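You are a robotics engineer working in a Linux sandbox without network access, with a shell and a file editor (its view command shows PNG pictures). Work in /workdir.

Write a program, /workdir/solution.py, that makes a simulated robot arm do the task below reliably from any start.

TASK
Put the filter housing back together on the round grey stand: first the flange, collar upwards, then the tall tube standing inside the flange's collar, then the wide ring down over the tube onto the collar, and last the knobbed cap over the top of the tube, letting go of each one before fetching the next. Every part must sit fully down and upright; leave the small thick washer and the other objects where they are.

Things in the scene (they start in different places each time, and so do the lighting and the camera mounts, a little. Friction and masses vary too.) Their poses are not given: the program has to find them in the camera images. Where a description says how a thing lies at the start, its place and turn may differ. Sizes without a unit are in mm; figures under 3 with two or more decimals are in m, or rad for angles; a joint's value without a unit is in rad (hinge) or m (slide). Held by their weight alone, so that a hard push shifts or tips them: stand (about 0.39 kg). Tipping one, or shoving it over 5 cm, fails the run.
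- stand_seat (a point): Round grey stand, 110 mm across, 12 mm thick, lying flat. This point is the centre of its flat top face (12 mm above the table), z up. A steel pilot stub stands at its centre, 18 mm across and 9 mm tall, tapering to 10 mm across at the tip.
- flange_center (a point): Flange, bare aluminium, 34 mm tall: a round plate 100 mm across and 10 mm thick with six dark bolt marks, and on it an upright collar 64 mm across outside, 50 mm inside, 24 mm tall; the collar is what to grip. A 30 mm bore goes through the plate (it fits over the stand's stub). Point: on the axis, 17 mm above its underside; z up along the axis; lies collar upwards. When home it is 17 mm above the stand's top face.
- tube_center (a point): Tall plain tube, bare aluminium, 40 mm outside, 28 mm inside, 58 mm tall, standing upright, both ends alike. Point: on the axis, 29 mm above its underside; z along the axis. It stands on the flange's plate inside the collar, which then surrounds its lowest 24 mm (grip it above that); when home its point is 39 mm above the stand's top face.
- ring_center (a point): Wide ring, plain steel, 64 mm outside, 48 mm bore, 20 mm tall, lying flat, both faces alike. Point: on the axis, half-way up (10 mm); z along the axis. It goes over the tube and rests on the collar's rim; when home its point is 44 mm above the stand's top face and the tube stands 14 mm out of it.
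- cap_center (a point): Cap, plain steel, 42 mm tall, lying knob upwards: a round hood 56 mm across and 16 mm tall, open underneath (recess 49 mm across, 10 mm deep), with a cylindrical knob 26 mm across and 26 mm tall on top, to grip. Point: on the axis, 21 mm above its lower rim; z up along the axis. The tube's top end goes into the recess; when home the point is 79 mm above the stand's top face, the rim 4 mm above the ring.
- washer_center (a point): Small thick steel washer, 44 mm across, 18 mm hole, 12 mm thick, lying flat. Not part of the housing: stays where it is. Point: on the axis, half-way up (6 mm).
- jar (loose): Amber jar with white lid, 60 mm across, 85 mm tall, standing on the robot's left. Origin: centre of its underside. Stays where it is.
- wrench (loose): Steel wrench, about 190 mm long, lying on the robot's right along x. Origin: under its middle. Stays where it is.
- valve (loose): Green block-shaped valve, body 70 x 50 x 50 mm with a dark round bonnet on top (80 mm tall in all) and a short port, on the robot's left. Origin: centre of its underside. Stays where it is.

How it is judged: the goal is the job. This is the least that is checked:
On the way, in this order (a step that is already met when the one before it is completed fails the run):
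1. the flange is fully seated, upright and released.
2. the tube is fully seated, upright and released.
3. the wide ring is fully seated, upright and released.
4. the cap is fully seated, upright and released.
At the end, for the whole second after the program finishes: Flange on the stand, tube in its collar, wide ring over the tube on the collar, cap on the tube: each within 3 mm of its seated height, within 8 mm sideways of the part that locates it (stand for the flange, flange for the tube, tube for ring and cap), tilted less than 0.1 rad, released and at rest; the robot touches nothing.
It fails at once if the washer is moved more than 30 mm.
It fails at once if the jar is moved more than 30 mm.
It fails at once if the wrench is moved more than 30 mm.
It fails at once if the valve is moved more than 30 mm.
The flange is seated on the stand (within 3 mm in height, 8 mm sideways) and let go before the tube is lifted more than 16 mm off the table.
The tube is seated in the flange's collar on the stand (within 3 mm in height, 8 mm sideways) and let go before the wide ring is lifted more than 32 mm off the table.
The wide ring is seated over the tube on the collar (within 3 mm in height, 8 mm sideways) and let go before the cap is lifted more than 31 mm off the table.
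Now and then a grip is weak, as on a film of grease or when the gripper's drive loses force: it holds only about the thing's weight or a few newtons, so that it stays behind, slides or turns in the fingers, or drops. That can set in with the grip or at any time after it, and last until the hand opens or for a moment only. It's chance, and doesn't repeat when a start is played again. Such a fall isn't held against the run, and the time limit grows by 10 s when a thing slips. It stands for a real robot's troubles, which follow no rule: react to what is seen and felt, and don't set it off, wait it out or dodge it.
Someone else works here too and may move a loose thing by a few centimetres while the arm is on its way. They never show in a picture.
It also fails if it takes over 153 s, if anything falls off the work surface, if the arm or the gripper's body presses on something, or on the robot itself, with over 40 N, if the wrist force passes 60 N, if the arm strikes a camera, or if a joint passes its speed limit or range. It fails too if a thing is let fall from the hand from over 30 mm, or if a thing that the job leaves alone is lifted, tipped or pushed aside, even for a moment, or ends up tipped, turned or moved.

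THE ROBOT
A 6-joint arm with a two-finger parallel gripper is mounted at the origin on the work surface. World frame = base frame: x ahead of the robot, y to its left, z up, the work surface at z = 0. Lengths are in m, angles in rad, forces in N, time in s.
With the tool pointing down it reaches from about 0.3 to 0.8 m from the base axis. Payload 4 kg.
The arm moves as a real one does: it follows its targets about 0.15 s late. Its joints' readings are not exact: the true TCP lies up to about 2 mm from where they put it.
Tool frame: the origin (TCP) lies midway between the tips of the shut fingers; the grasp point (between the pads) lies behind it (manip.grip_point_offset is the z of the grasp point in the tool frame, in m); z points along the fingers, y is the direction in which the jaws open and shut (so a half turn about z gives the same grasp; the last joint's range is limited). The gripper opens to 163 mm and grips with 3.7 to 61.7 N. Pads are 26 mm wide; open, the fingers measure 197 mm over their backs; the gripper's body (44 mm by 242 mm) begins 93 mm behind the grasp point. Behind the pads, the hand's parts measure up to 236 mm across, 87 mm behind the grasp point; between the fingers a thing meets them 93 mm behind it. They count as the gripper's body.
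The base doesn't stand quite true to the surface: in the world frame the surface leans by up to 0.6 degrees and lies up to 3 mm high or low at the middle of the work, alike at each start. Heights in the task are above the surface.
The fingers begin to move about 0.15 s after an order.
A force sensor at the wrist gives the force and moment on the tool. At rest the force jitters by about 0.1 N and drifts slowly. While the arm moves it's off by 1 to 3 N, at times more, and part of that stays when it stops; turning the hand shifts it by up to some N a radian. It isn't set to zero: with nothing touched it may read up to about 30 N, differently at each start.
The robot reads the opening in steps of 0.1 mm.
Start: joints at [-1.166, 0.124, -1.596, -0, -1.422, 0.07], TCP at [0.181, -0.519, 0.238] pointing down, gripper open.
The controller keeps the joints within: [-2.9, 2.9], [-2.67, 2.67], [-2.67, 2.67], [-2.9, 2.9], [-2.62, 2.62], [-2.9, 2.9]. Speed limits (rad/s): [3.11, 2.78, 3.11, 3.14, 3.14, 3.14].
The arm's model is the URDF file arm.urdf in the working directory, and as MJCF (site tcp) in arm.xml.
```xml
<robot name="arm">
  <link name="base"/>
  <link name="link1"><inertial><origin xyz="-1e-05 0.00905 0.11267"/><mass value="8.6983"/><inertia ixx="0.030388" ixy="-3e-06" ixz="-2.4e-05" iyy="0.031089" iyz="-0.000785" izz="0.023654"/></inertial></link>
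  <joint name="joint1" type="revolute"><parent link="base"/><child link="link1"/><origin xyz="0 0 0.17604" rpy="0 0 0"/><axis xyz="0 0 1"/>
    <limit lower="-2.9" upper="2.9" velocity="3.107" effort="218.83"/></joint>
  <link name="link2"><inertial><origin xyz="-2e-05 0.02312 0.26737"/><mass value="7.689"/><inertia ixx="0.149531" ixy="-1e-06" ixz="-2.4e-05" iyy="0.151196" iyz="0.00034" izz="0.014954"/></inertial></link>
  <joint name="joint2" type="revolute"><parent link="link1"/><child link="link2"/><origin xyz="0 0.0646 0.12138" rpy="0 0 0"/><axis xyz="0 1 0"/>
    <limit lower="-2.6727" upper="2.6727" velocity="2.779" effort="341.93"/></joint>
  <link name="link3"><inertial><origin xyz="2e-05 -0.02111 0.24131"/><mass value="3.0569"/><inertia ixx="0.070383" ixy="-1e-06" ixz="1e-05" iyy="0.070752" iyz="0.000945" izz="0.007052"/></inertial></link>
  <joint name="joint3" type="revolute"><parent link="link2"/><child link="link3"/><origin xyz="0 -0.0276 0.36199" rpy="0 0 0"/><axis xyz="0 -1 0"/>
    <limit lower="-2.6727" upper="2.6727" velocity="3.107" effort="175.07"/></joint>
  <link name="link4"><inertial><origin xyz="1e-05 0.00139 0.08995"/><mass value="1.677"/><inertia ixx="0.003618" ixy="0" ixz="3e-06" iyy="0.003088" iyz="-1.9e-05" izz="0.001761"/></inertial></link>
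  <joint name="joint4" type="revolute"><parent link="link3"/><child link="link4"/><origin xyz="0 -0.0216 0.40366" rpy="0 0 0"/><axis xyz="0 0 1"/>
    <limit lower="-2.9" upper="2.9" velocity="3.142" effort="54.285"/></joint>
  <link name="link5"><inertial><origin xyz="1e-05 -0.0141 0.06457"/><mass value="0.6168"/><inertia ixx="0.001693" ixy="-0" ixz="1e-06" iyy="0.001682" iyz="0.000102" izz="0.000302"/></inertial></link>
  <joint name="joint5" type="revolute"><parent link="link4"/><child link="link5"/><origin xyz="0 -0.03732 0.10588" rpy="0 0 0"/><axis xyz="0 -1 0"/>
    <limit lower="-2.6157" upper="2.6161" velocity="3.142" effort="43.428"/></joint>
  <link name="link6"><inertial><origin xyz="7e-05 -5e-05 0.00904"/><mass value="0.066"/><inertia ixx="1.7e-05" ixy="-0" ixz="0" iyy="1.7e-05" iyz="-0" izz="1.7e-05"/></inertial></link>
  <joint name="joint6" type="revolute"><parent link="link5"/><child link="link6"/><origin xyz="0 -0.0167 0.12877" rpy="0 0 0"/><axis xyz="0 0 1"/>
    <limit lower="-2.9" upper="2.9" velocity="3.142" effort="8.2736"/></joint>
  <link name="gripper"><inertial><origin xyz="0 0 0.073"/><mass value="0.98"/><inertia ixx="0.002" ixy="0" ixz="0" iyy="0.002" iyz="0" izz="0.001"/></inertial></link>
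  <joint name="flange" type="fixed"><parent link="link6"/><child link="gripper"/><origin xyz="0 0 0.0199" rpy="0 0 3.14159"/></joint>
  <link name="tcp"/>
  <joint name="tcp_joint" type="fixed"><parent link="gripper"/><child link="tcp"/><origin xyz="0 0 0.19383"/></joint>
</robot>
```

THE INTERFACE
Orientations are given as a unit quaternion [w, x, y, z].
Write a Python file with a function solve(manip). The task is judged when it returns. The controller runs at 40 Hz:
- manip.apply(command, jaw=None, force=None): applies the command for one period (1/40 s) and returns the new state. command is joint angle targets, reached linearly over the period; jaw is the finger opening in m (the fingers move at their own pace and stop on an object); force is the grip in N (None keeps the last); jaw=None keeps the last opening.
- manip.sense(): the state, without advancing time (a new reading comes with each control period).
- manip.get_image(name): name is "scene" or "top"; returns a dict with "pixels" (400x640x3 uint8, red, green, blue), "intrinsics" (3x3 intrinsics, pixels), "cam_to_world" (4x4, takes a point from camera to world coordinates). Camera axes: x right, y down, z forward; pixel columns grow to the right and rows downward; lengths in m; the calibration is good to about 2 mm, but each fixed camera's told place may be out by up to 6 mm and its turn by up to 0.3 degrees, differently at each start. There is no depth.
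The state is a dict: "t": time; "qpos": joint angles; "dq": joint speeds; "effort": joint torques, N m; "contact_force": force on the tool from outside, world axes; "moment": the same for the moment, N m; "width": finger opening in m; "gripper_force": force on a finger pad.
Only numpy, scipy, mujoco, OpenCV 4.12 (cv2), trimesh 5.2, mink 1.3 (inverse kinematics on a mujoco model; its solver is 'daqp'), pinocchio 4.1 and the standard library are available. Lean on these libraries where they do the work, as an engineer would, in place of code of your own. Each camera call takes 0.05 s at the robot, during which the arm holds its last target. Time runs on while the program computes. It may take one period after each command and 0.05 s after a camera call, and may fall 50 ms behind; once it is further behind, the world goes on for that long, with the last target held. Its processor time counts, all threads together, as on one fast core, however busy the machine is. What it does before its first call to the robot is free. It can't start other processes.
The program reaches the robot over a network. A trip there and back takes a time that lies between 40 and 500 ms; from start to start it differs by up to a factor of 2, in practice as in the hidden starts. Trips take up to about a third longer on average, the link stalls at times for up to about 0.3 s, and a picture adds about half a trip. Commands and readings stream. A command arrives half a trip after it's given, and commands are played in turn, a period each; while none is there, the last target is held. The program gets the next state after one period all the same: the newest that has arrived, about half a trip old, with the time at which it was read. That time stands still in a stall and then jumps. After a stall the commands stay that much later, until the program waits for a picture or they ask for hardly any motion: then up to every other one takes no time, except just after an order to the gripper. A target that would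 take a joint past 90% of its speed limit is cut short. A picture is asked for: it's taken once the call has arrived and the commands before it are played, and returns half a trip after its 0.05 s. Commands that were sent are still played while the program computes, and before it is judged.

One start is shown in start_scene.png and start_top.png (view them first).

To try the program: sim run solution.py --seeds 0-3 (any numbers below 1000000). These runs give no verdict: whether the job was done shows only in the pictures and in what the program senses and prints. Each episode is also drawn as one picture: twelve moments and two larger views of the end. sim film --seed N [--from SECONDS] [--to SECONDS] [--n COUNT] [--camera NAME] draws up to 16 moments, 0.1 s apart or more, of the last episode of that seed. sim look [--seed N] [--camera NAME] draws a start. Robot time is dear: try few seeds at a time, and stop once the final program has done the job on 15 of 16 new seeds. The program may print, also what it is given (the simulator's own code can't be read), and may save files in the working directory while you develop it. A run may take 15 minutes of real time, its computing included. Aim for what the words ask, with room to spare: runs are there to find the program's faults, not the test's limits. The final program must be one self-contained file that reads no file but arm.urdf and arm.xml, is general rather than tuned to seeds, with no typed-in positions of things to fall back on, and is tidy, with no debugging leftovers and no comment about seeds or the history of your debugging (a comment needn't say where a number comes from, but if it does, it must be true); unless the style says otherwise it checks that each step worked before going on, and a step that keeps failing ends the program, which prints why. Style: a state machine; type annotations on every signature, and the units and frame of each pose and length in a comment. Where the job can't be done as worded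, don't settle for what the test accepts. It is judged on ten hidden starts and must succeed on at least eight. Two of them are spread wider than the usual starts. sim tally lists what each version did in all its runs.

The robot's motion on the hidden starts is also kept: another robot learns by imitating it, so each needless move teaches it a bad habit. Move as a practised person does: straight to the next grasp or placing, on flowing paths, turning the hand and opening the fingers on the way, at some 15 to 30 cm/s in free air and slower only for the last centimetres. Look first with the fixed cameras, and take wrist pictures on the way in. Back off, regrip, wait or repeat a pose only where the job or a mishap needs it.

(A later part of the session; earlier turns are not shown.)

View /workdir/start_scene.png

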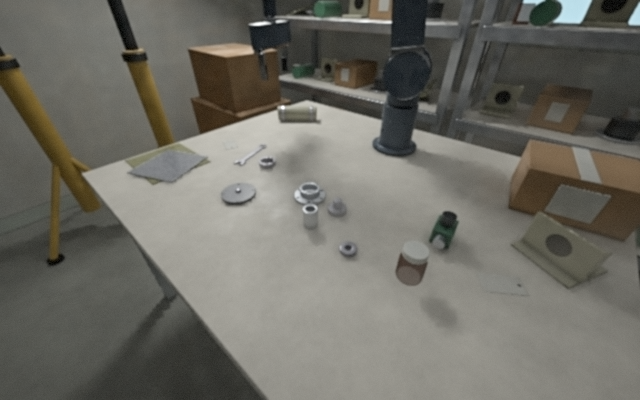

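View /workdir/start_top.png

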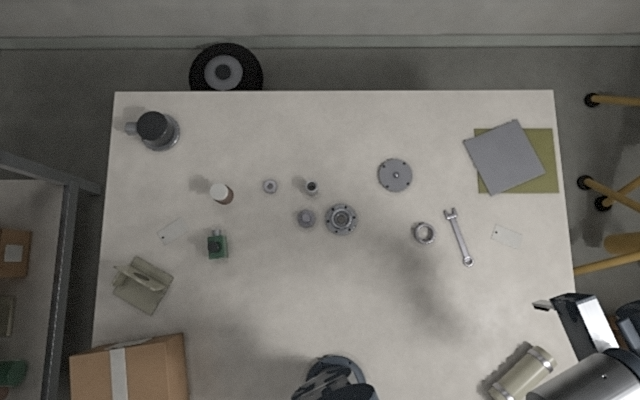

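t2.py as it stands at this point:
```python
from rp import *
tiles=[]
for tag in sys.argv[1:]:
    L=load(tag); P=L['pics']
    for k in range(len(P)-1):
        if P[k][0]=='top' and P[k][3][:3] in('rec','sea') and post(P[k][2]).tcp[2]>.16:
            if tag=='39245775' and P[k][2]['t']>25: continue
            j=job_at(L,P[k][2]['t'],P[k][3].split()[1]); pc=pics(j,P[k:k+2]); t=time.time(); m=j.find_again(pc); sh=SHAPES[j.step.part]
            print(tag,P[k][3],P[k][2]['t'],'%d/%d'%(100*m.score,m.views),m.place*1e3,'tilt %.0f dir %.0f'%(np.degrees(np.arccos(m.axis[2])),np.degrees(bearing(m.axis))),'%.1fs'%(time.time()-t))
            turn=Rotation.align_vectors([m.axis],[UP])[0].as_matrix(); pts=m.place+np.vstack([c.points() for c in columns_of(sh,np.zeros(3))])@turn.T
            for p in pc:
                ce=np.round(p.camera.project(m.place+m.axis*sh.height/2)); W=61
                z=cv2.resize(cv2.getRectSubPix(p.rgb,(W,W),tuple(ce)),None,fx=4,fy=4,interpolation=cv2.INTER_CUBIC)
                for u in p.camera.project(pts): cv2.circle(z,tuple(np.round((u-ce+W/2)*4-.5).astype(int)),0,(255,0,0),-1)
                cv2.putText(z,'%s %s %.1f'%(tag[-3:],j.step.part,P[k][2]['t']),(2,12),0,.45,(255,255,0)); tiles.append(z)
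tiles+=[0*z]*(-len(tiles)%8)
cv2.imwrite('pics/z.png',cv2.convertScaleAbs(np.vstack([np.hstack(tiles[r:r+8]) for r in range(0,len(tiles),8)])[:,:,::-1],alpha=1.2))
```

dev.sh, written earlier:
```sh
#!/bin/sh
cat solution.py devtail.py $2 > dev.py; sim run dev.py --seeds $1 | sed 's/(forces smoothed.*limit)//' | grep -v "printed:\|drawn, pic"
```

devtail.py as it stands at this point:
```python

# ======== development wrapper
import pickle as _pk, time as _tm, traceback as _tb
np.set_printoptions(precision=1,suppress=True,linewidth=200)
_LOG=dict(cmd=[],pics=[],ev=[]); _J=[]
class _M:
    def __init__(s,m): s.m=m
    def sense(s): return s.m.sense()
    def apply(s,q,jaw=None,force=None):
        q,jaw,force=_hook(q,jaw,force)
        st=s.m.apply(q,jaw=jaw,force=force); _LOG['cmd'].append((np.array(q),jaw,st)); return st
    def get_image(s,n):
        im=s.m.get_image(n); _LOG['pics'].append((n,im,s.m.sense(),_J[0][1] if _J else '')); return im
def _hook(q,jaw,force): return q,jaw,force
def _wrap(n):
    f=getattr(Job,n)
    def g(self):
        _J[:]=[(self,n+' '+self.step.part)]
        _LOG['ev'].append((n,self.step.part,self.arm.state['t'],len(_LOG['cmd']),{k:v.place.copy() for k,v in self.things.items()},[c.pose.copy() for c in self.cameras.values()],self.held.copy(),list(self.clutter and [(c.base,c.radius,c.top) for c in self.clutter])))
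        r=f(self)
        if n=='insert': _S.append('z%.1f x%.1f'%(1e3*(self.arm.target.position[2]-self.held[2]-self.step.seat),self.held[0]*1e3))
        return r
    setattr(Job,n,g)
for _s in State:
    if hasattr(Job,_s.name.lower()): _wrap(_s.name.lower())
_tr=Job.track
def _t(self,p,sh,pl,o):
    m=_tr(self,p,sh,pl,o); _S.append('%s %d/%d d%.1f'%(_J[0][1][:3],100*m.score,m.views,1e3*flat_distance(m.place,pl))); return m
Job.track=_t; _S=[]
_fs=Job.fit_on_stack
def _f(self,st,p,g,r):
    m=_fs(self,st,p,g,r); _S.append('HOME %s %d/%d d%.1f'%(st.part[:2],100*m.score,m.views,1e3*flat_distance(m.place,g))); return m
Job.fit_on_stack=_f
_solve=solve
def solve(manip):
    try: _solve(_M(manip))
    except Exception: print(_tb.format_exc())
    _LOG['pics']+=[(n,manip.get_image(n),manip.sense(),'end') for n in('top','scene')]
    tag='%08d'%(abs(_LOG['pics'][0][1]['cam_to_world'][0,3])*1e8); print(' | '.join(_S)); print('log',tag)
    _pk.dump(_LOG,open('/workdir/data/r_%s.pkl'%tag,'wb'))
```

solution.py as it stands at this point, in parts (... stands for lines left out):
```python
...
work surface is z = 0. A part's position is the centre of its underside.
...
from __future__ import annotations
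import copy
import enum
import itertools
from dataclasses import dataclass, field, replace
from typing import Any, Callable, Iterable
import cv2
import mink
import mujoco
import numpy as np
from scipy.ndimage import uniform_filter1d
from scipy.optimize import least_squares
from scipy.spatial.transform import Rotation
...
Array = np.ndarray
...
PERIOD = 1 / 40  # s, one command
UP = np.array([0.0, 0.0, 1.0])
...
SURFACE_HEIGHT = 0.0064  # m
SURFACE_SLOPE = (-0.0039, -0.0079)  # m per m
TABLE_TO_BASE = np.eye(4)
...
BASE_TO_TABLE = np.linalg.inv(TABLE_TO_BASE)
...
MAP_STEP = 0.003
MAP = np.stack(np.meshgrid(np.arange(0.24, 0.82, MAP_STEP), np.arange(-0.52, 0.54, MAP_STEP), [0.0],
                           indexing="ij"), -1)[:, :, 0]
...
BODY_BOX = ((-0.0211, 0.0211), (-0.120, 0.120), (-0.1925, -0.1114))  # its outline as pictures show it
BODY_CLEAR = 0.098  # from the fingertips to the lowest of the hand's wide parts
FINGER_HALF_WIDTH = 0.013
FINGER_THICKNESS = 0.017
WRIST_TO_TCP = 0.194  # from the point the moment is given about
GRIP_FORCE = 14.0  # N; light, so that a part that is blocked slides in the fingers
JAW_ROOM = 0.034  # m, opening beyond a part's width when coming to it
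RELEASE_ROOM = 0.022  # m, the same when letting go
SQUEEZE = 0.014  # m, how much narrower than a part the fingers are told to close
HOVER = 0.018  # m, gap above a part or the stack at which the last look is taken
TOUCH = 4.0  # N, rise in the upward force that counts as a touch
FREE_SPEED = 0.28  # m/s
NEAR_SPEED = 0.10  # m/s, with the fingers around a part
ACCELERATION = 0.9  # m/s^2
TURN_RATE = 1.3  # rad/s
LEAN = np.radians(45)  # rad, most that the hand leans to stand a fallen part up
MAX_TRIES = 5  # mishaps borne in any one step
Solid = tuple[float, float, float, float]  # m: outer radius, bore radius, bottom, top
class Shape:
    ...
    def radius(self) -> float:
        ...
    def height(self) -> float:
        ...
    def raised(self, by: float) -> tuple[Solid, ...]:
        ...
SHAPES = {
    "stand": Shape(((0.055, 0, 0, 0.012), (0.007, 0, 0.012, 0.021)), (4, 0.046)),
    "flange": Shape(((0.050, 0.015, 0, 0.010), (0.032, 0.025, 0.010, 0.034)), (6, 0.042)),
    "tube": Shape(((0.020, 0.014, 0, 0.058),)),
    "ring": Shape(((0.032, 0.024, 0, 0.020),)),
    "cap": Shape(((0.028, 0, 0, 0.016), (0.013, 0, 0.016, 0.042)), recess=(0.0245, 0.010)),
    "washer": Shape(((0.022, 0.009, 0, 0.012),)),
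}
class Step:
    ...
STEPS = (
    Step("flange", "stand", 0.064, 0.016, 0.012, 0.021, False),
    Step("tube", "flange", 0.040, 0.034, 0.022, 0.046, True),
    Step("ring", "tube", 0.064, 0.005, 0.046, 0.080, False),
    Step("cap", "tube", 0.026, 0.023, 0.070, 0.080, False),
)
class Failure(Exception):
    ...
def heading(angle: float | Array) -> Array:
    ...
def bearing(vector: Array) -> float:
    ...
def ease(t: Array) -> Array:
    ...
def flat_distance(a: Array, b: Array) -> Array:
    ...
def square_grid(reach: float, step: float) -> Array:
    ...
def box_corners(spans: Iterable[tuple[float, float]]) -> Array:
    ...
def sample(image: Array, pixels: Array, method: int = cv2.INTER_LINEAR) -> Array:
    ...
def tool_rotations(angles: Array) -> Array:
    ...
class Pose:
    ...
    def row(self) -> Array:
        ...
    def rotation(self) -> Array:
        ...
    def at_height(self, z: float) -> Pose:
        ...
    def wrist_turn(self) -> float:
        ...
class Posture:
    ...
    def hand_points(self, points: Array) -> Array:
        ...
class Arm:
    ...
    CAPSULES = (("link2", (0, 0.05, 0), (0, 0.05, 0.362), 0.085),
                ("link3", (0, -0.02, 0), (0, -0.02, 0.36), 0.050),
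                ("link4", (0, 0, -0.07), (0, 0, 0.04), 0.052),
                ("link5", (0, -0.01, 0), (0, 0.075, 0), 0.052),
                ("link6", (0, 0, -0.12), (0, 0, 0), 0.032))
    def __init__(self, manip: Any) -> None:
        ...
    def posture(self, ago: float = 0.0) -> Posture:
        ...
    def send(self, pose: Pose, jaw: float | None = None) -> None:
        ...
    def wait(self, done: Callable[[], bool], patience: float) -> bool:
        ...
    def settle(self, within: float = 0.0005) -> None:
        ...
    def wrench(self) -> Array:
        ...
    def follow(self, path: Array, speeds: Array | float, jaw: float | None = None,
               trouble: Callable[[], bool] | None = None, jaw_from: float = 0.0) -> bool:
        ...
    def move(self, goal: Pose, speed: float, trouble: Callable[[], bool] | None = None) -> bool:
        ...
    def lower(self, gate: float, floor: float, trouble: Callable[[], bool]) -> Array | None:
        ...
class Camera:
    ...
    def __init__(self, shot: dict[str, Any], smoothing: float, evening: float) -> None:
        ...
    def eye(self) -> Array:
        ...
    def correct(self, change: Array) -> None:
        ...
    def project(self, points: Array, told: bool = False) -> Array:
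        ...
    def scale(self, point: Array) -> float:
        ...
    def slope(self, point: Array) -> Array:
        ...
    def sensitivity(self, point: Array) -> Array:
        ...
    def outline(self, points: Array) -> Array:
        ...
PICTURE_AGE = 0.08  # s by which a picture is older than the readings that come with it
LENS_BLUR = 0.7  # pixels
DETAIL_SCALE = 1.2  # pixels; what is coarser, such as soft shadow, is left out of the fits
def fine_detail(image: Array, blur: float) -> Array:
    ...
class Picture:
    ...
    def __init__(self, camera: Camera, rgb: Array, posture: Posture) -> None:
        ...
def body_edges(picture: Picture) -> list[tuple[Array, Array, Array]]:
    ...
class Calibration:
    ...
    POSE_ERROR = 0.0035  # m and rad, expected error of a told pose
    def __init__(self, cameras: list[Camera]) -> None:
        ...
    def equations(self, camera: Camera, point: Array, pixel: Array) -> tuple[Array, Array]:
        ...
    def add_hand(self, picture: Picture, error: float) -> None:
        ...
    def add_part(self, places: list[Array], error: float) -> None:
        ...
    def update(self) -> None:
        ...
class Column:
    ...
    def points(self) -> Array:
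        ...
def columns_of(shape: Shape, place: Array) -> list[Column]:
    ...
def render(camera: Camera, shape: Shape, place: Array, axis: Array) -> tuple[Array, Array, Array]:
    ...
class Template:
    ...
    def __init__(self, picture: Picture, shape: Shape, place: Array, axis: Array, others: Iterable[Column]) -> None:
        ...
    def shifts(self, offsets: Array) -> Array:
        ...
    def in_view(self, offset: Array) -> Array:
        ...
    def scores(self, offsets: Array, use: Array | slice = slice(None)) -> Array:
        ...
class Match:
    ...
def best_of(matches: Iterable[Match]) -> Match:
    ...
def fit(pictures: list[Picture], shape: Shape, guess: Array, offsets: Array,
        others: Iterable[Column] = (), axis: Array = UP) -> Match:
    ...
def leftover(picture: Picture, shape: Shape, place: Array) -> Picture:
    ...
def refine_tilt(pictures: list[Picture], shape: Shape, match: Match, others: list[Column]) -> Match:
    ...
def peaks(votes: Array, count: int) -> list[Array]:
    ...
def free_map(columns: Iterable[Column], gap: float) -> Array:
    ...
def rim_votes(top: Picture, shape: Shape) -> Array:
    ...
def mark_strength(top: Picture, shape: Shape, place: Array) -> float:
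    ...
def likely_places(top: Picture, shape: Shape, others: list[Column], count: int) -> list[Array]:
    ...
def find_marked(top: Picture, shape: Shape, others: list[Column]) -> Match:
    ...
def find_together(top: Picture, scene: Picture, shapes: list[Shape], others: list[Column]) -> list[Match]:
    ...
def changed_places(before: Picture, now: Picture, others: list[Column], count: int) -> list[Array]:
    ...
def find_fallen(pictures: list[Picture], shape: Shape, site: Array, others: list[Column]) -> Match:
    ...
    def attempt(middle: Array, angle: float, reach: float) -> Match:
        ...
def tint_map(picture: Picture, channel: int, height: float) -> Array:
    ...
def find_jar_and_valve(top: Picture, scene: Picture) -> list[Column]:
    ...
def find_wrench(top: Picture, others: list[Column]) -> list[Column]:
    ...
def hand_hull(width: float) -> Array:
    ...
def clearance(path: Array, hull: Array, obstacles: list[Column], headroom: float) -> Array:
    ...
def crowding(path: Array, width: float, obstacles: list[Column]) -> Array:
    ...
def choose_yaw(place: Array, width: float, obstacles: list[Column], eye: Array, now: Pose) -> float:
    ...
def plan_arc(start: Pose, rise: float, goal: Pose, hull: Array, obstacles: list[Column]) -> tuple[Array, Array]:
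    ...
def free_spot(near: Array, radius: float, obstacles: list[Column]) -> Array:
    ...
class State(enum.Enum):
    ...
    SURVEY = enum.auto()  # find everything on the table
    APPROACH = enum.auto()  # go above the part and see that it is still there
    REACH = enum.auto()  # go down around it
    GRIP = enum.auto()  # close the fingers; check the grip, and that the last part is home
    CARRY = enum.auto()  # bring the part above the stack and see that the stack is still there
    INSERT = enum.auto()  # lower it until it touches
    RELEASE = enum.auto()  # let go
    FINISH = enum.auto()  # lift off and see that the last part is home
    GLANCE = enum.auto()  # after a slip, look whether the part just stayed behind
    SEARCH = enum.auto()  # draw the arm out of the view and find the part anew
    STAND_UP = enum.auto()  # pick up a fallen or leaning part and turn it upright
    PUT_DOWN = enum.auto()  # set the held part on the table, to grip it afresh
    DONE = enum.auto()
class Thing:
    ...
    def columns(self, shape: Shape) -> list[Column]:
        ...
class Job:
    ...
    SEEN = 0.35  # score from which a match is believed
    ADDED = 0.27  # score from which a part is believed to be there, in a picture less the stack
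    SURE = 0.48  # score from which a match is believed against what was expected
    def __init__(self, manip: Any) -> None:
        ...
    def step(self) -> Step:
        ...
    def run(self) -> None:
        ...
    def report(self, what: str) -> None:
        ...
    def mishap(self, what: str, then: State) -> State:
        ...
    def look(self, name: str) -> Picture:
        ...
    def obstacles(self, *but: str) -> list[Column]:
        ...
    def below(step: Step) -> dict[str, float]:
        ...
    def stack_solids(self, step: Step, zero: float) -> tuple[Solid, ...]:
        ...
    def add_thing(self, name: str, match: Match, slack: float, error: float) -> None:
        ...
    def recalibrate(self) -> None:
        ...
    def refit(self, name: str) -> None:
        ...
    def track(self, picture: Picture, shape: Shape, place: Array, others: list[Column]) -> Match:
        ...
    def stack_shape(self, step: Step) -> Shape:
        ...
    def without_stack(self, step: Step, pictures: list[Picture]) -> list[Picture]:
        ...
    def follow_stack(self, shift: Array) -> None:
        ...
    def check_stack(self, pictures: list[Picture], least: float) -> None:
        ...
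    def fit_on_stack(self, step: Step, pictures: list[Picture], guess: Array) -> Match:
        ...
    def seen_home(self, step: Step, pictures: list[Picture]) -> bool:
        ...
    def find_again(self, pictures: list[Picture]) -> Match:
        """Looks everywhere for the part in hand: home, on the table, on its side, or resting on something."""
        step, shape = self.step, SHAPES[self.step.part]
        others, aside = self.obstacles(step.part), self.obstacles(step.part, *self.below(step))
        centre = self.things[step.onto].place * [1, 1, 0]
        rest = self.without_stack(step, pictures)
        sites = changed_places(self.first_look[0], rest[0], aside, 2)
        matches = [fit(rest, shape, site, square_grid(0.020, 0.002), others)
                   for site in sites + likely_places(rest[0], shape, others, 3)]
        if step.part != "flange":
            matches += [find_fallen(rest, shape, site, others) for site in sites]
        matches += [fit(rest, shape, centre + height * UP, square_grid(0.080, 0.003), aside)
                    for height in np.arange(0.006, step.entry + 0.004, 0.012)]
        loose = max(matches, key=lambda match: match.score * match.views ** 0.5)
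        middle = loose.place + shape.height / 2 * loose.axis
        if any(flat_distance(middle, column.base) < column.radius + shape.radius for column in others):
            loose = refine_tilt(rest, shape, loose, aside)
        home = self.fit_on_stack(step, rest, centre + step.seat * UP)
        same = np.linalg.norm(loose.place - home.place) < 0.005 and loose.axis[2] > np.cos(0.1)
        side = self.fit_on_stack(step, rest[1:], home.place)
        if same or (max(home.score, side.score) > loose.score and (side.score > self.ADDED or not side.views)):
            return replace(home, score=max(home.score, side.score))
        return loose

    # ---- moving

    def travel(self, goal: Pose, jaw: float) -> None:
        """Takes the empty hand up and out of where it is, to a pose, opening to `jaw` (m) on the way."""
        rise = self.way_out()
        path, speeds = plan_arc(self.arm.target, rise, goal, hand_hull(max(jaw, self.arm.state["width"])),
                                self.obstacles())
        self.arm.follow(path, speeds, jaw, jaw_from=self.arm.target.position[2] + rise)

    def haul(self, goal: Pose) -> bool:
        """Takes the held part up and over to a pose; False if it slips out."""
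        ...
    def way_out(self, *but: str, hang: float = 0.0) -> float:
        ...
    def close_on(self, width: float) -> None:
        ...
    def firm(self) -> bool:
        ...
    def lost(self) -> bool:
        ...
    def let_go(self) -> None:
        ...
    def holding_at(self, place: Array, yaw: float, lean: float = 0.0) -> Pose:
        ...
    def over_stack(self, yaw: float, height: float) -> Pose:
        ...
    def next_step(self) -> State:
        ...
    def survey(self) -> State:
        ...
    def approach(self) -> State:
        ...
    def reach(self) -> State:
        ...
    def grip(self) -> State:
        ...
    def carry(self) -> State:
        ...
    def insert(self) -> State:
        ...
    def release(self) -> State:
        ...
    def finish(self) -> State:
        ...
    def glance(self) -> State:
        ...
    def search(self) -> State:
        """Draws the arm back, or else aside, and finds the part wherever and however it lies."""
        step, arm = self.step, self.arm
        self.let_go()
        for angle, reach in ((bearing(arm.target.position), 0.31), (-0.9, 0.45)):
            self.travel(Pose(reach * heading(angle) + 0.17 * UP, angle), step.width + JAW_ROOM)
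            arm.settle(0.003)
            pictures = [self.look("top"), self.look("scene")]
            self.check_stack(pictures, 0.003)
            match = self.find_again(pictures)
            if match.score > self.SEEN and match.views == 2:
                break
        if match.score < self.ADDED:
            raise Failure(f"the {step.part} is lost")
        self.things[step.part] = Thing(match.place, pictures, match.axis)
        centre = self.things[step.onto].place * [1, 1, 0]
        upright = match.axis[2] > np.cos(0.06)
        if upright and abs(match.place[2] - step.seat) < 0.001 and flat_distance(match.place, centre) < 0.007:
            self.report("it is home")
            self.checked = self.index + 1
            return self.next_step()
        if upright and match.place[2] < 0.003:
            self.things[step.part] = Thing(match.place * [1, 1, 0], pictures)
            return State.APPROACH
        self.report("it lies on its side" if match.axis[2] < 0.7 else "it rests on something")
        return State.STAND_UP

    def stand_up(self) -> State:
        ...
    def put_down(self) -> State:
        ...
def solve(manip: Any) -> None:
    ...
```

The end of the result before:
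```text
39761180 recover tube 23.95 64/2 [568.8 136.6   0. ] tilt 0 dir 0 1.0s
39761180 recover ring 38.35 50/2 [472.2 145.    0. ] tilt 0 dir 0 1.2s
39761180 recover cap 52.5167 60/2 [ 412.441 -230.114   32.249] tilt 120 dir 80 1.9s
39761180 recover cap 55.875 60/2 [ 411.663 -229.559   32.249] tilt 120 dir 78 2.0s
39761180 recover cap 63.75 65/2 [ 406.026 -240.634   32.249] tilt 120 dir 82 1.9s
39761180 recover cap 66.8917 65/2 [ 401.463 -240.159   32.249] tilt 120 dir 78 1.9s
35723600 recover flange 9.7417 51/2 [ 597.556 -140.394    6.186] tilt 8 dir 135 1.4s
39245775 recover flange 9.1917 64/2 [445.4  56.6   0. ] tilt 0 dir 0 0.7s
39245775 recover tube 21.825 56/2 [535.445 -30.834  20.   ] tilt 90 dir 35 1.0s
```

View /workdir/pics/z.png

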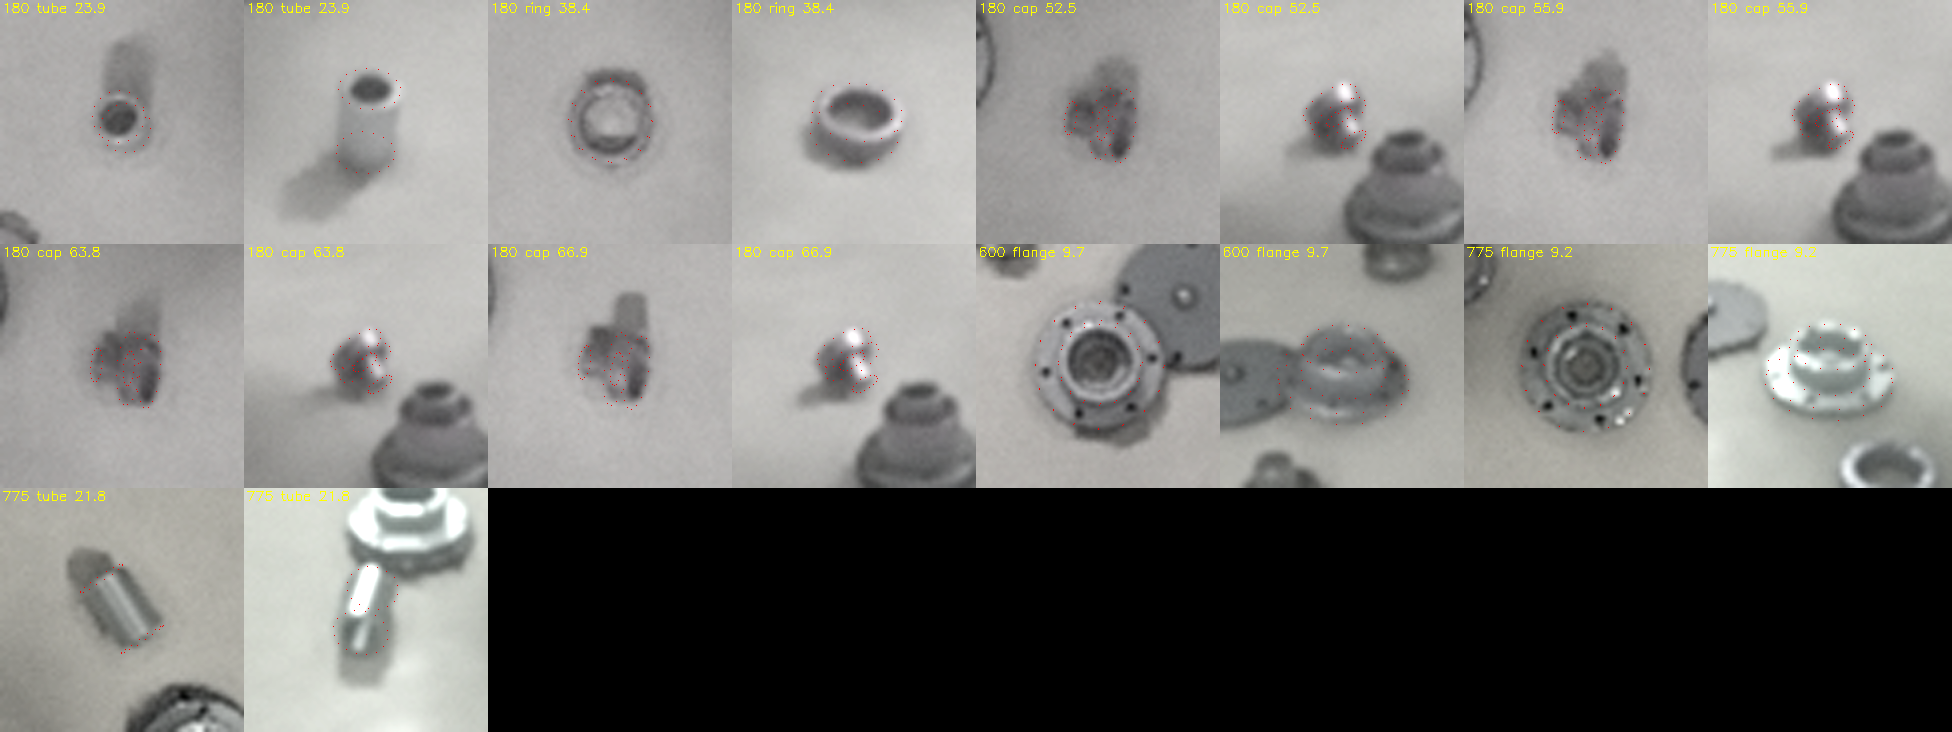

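```bash
cd /workdir; python - <<'E'
s=open('solution.py').read()
def rep(a,b):
    global s
    assert a in s,a
    s=s.replace(a,b)
rep('''    def travel(self, goal: Pose, jaw: float) -> None:
        """Takes the empty hand up and out of where it is, to a pose, opening to `jaw` (m) on the way."""
        rise = self.way_out()
''','''    def travel(self, goal: Pose, jaw: float, clear: float = 0.0) -> None:
        """Takes the empty hand to a pose, opening to `jaw` (m) on the way.

        It first goes straight up out of where it is, at least to the height `clear` (m).
        """
        rise = max(self.way_out(), clear - self.arm.target.position[2])
''')
rep("0.17 * UP, angle), step.width + JAW_ROOM)","0.17 * UP, angle), step.width + JAW_ROOM,\n                        clear=step.entry + SHAPES[step.part].height + 0.005)")
rep("        loose = max(matches, key=lambda match: match.score * match.views ** 0.5)\n","        # A shape on its side has more patterns to explain things with, so it has to do better.\n        loose = max(matches, key=lambda match: match.score * match.views ** 0.5 * (0.85 + 0.15 * abs(match.axis[2])))\n")
open('solution.py','w').write(s)
s=open('devtail.py').read()
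s=s.replace("def _f(self,st,p,g,r):\n    m=_fs(self,st,p,g,r)","def _f(self,st,p,g):\n    m=_fs(self,st,p,g)")
open('devtail.py','w').write(s)
E
./dev.sh 7-10 f_drop.py | tee out.txt; python t2.py $(grep ' log ' out.txt | awk '{print $2}')
```

View /workdir/pics/z.png

```text
seed 7: ran (62.22 s, 8.82 s of it while the program computed)
  peaks : {'wrist_N': 7.89, 'joint_speed': 0.83}
    7.1 s, flange: it slipped out of the fingers
    10.0 s, flange: it is home
    16.7 s, tube: it slipped out of the fingers
    19.9 s, tube: the stand has been moved
    19.9 s, tube: it lies on its side
    41.2 s, ring: it slipped out of the fingers
    48.0 s, ring: it lies on its side
    55.6 s, ring: the fingers missed it
    58.5 s, ring: it lies on its side
    Stopped: the ring lies where the hand cannot get at it
    app 61/1 d0.4 | car 76/1 d3.4 | z26.7 x0.1 | HOME fl 50/2 d4.1 | HOME fl 36/1 d1.6 | 
    FOUND flange 50/2 [ 656.5 -206.6   12. ] [0. 0. 1.] | app 54/1 d1.0 | HOME tu 18/2 d2.3 | HOME tu 12/1 d3.9 | 
    FOUND tube 66/2 [ 682.6 -127.5   20. ] [-0.8  0.6  0. ] | app 54/1 d2.2 | car 65/1 d3.0 | z0.0 x-0.6 | app 74/1 d1.2 | HOME tu 51/1 d2.2 | HOME tu 69/2 d1.3 | car 61/1 d4.0 | z52.0 x-0.6 | HOME ri 22/2 d2.3 | HOME ri 26/1 d3.9 | 
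    FOUND ring 32/1 [346.8 391.6   0. ] [0. 0. 1.] | HOME ri 22/2 d2.3 | HOME ri 25/1 d4.0 | 
    FOUND ring 42/1 [ 631.  -271.7   32. ] [0.3 1.  0. ] | HOME ri 21/2 d2.1 | HOME ri 25/1 d3.5 | 
    FOUND ring 35/2 [ 678.9 -226.8   32. ] [ 1.  -0.3  0. ]
    log 35723600
seed 8: ran (73.97 s, 5.95 s of it while the program computed)
  peaks : {'wrist_N': 26.73, 'joint_speed': 0.62}; upsets: ['flange was moved 16 mm at 3.8 s']
    4.6 s, flange: it has been moved
    7.4 s, flange: it slipped out of the fingers
    9.8 s, flange: the stand has been moved
    20.4 s, tube: it slipped out of the fingers
    22.6 s, tube: the stand has been moved
    22.6 s, tube: it lies on its side
    43.1 s, ring: it slipped out of the fingers
    45.0 s, ring: it is home
    51.1 s, cap: it slipped out of the fingers
    53.1 s, cap: it lies on its side
    70.2 s, cap: it caught on the rim
    The housing is together.
    app 63/1 d16.7 | HOME fl 12/2 d4.1 | HOME fl 7/1 d3.8 | 
    FOUND flange 61/2 [449.   27.6   0. ] [0. 0. 1.] | app 72/1 d1.0 | car 70/1 d1.6 | z0.0 x0.7 | app 69/1 d1.8 | HOME fl 0/0 d0.0 | HOME fl 79/1 d1.5 | HOME tu 17/2 d2.7 | HOME tu 10/1 d5.2 | 
    FOUND tube 66/2 [521.2 -40.8  20. ] [0.7 0.7 0. ] | app 55/1 d3.6 | car 64/1 d3.6 | z5.4 x-1.5 | app 74/1 d1.0 | HOME tu 47/1 d2.6 | HOME tu 68/2 d1.6 | car 68/1 d4.1 | z46.3 x0.3 | HOME ri 43/2 d5.4 | HOME ri 58/1 d2.4 | 
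    FOUND ring 58/2 [444.5 -87.3  46. ] [0. 0. 1.] | app 70/1 d2.9 | car 66/1 d3.3 | z28.0 x-0.8 | HOME ca 20/2 d2.2 | HOME ca 7/1 d5.4 | 
    FOUND cap 50/2 [ 468.9 -297.1   32.2] [-0.3  0.8 -0.5] | app 58/1 d5.8 | car 60/1 d3.9 | HOME ca 38/1 d4.5 | HOME ca 62/1 d3.7 | z15.0 x-5.0 | z2.5 x-5.0 | HOME ca 49/1 d3.2 | HOME ca 59/1 d3.8
    log 39245775
seed 9: ran (91.68 s, 7.59 s of it while the program computed)
  peaks : {'wrist_N': 15.38, 'joint_speed': 0.63}; upsets: ['flange was moved 22 mm at 3.0 s']
    3.7 s, flange: it has been moved
    6.3 s, flange: it slipped out of the fingers
    12.0 s, flange: it has been moved
    14.1 s, flange: the fingers closed to 89 mm
    16.3 s, flange: it rests on something
    27.2 s, flange: the stand has been moved
    36.9 s, tube: it slipped out of the fingers
    40.0 s, tube: it lies on its side
    63.0 s, ring: it slipped out of the fingers
    78.1 s, cap: it slipped out of the fingers
    The housing is together.
    app 57/1 d23.6 | HOME fl 10/2 d4.1 | HOME fl 10/1 d2.0 | 
    FOUND flange 45/2 [ 506.4 -164.6    0. ] [0. 0. 1.] | app 38/1 d7.8 | HOME fl 11/2 d4.0 | HOME fl 12/1 d3.3 | 
    FOUND flange 47/2 [ 506.2 -163.     6.3] [-0.1  0.1  1. ] | app 66/1 d1.0 | car 68/1 d3.3 | z0.1 x0.8 | app 48/1 d0.8 | HOME fl 53/1 d2.2 | HOME fl 74/2 d1.0 | HOME tu 12/2 d4.4 | HOME tu 8/1 d4.0 | 
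    FOUND tube 58/2 [ 564.4 -158.2   20. ] [-0.6  0.8  0. ] | app 44/1 d2.7 | car 71/1 d0.2 | z0.0 x-0.5 | app 42/1 d2.7 | HOME tu 44/1 d2.6 | HOME tu 73/2 d2.0 | HOME ri 21/2 d4.5 | HOME ri 19/1 d3.8 | 
    FOUND ring 51/2 [ 507.  -119.2    0. ] [0. 0. 1.] | app 60/1 d1.6 | car 68/1 d0.7 | z0.0 x-0.9 | app 61/1 d0.9 | HOME ri 0/0 d0.0 | HOME ri 71/1 d1.6 | HOME ca 13/2 d1.7 | HOME ca 12/1 d5.0 | 
    FOUND cap 56/2 [ 616. -123.    0.] [0. 0. 1.] | app 65/1 d1.6 | car 70/1 d1.1 | z0.1 x1.4 | HOME ca 53/1 d2.4 | HOME ca 67/1 d1.4
    log 37092049
seed 10: ran (98.14 s, 8.55 s of it while the program computed)
  peaks : {'wrist_N': 8.83, 'joint_speed': 0.6}
    7.1 s, flange: it slipped out of the fingers
    9.8 s, flange: it rests on something
    20.6 s, flange: the stand has been moved
    26.3 s, tube: it has been moved
    29.9 s, tube: it slipped out of the fingers
    32.7 s, tube: it lies on its side
    50.9 s, ring: it is no longer where it was
    58.8 s, ring: it slipped out of the fingers
    74.7 s, cap: it slipped out of the fingers
    77.3 s, cap: it lies on its side
    91.1 s, cap: it has been moved
    The housing is together.
    app 55/1 d1.6 | car 69/1 d4.1 | z27.0 x3.1 | HOME fl 10/2 d2.5 | HOME fl 10/1 d5.4 | 
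    FOUND flange 57/2 [570.2 128.5   9.4] [-0.  -0.2  1. ] | app 68/1 d1.5 | car 64/1 d1.5 | z0.0 x1.0 | app 44/1 d7.2 | HOME fl 33/1 d1.8 | HOME fl 72/2 d1.4 | car 65/1 d0.6 | z42.0 x-3.1 | HOME tu 21/2 d4.0 | HOME tu 11/1 d3.5 | 
    FOUND tube 59/2 [611.9  71.2  20. ] [0.6 0.8 0. ] | app 47/1 d4.0 | car 65/1 d0.9 | z-0.0 x0.4 | app 25/1 d5.8 | HOME ri 19/2 d5.4 | HOME ri 14/1 d2.9 | 
    FOUND ring 35/2 [594.6  43.4   0. ] [0. 0. 1.] | app 46/1 d1.4 | HOME tu 44/1 d2.2 | HOME tu 71/1 d2.5 | HOME ri 25/2 d4.3 | HOME ri 17/1 d3.6 | 
    FOUND ring 37/2 [586.6 110.8   0. ] [0. 0. 1.] | app 48/1 d0.8 | car 70/1 d1.0 | z-0.6 x1.1 | app 71/1 d2.0 | HOME ri 51/1 d1.4 | HOME ri 67/2 d1.8 | car 64/1 d1.3 | z28.0 x1.4 | HOME ca 9/2 d4.2 | HOME ca 9/1 d4.7 | 
    FOUND cap 71/2 [621.9  14.6  32.2] [-0.4  0.8 -0.5] | app 71/1 d9.0 | car 69/1 d1.3 | z0.0 x0.4 | HOME ca 36/1 d0.4 | HOME ca 62/1 d1.0
    log 39739225
4 run
35723600 search flange 9.85 50/2 [ 656.46  -206.556   12.   ] tilt 0 dir 0 1.2s
35723600 search tube 19.7917 66/2 [ 682.607 -127.454   20.   ] tilt 90 dir 142 0.9s
35723600 search ring 44.0917 32/1 [346.8 391.6   0. ] tilt 0 dir 0 1.8s
35723600 search ring 47.85 42/1 [ 631.012 -271.659   32.   ] tilt 90 dir 75 1.8s
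35723600 search ring 58.3917 35/2 [ 678.941 -226.812   32.   ] tilt 90 dir -15 1.8s
39245775 search flange 9.625 61/2 [449.   27.6   0. ] tilt 0 dir 0 1.2s
39245775 search tube 22.475 66/2 [521.208 -40.781  20.   ] tilt 90 dir 48 1.0s
37092049 search flange 9.1083 45/2 [ 506.4 -164.6    0. ] tilt 0 dir 0 1.3s
37092049 search flange 16.1417 47/2 [ 506.159 -163.033    6.331] tilt 11 dir 135 1.4s
37092049 search tube 39.8333 58/2 [ 564.434 -158.155   20.   ] tilt 90 dir 125 1.0s
37092049 search ring 65.9083 51/2 [ 507.  -119.2    0. ] tilt 0 dir 0 1.2s
37092049 search cap 80.75 56/2 [ 616. -123.    0.] tilt 0 dir 0 2.0s
39739225 search flange 9.6083 57/2 [570.224 128.491   9.384] tilt 12 dir -99 1.3s
39739225 search tube 32.5167 59/2 [611.946  71.193  20.   ] tilt 90 dir 52 1.2s
39739225 search ring 53.3583 35/2 [594.6  43.4   0. ] tilt 0 dir 0 1.4s
39739225 search ring 61.6167 37/2 [586.6 110.8   0. ] tilt 0 dir 0 1.6s
39739225 search cap 77.125 71/2 [621.895  14.647  32.249] tilt 120 dir 120 2.2s
```

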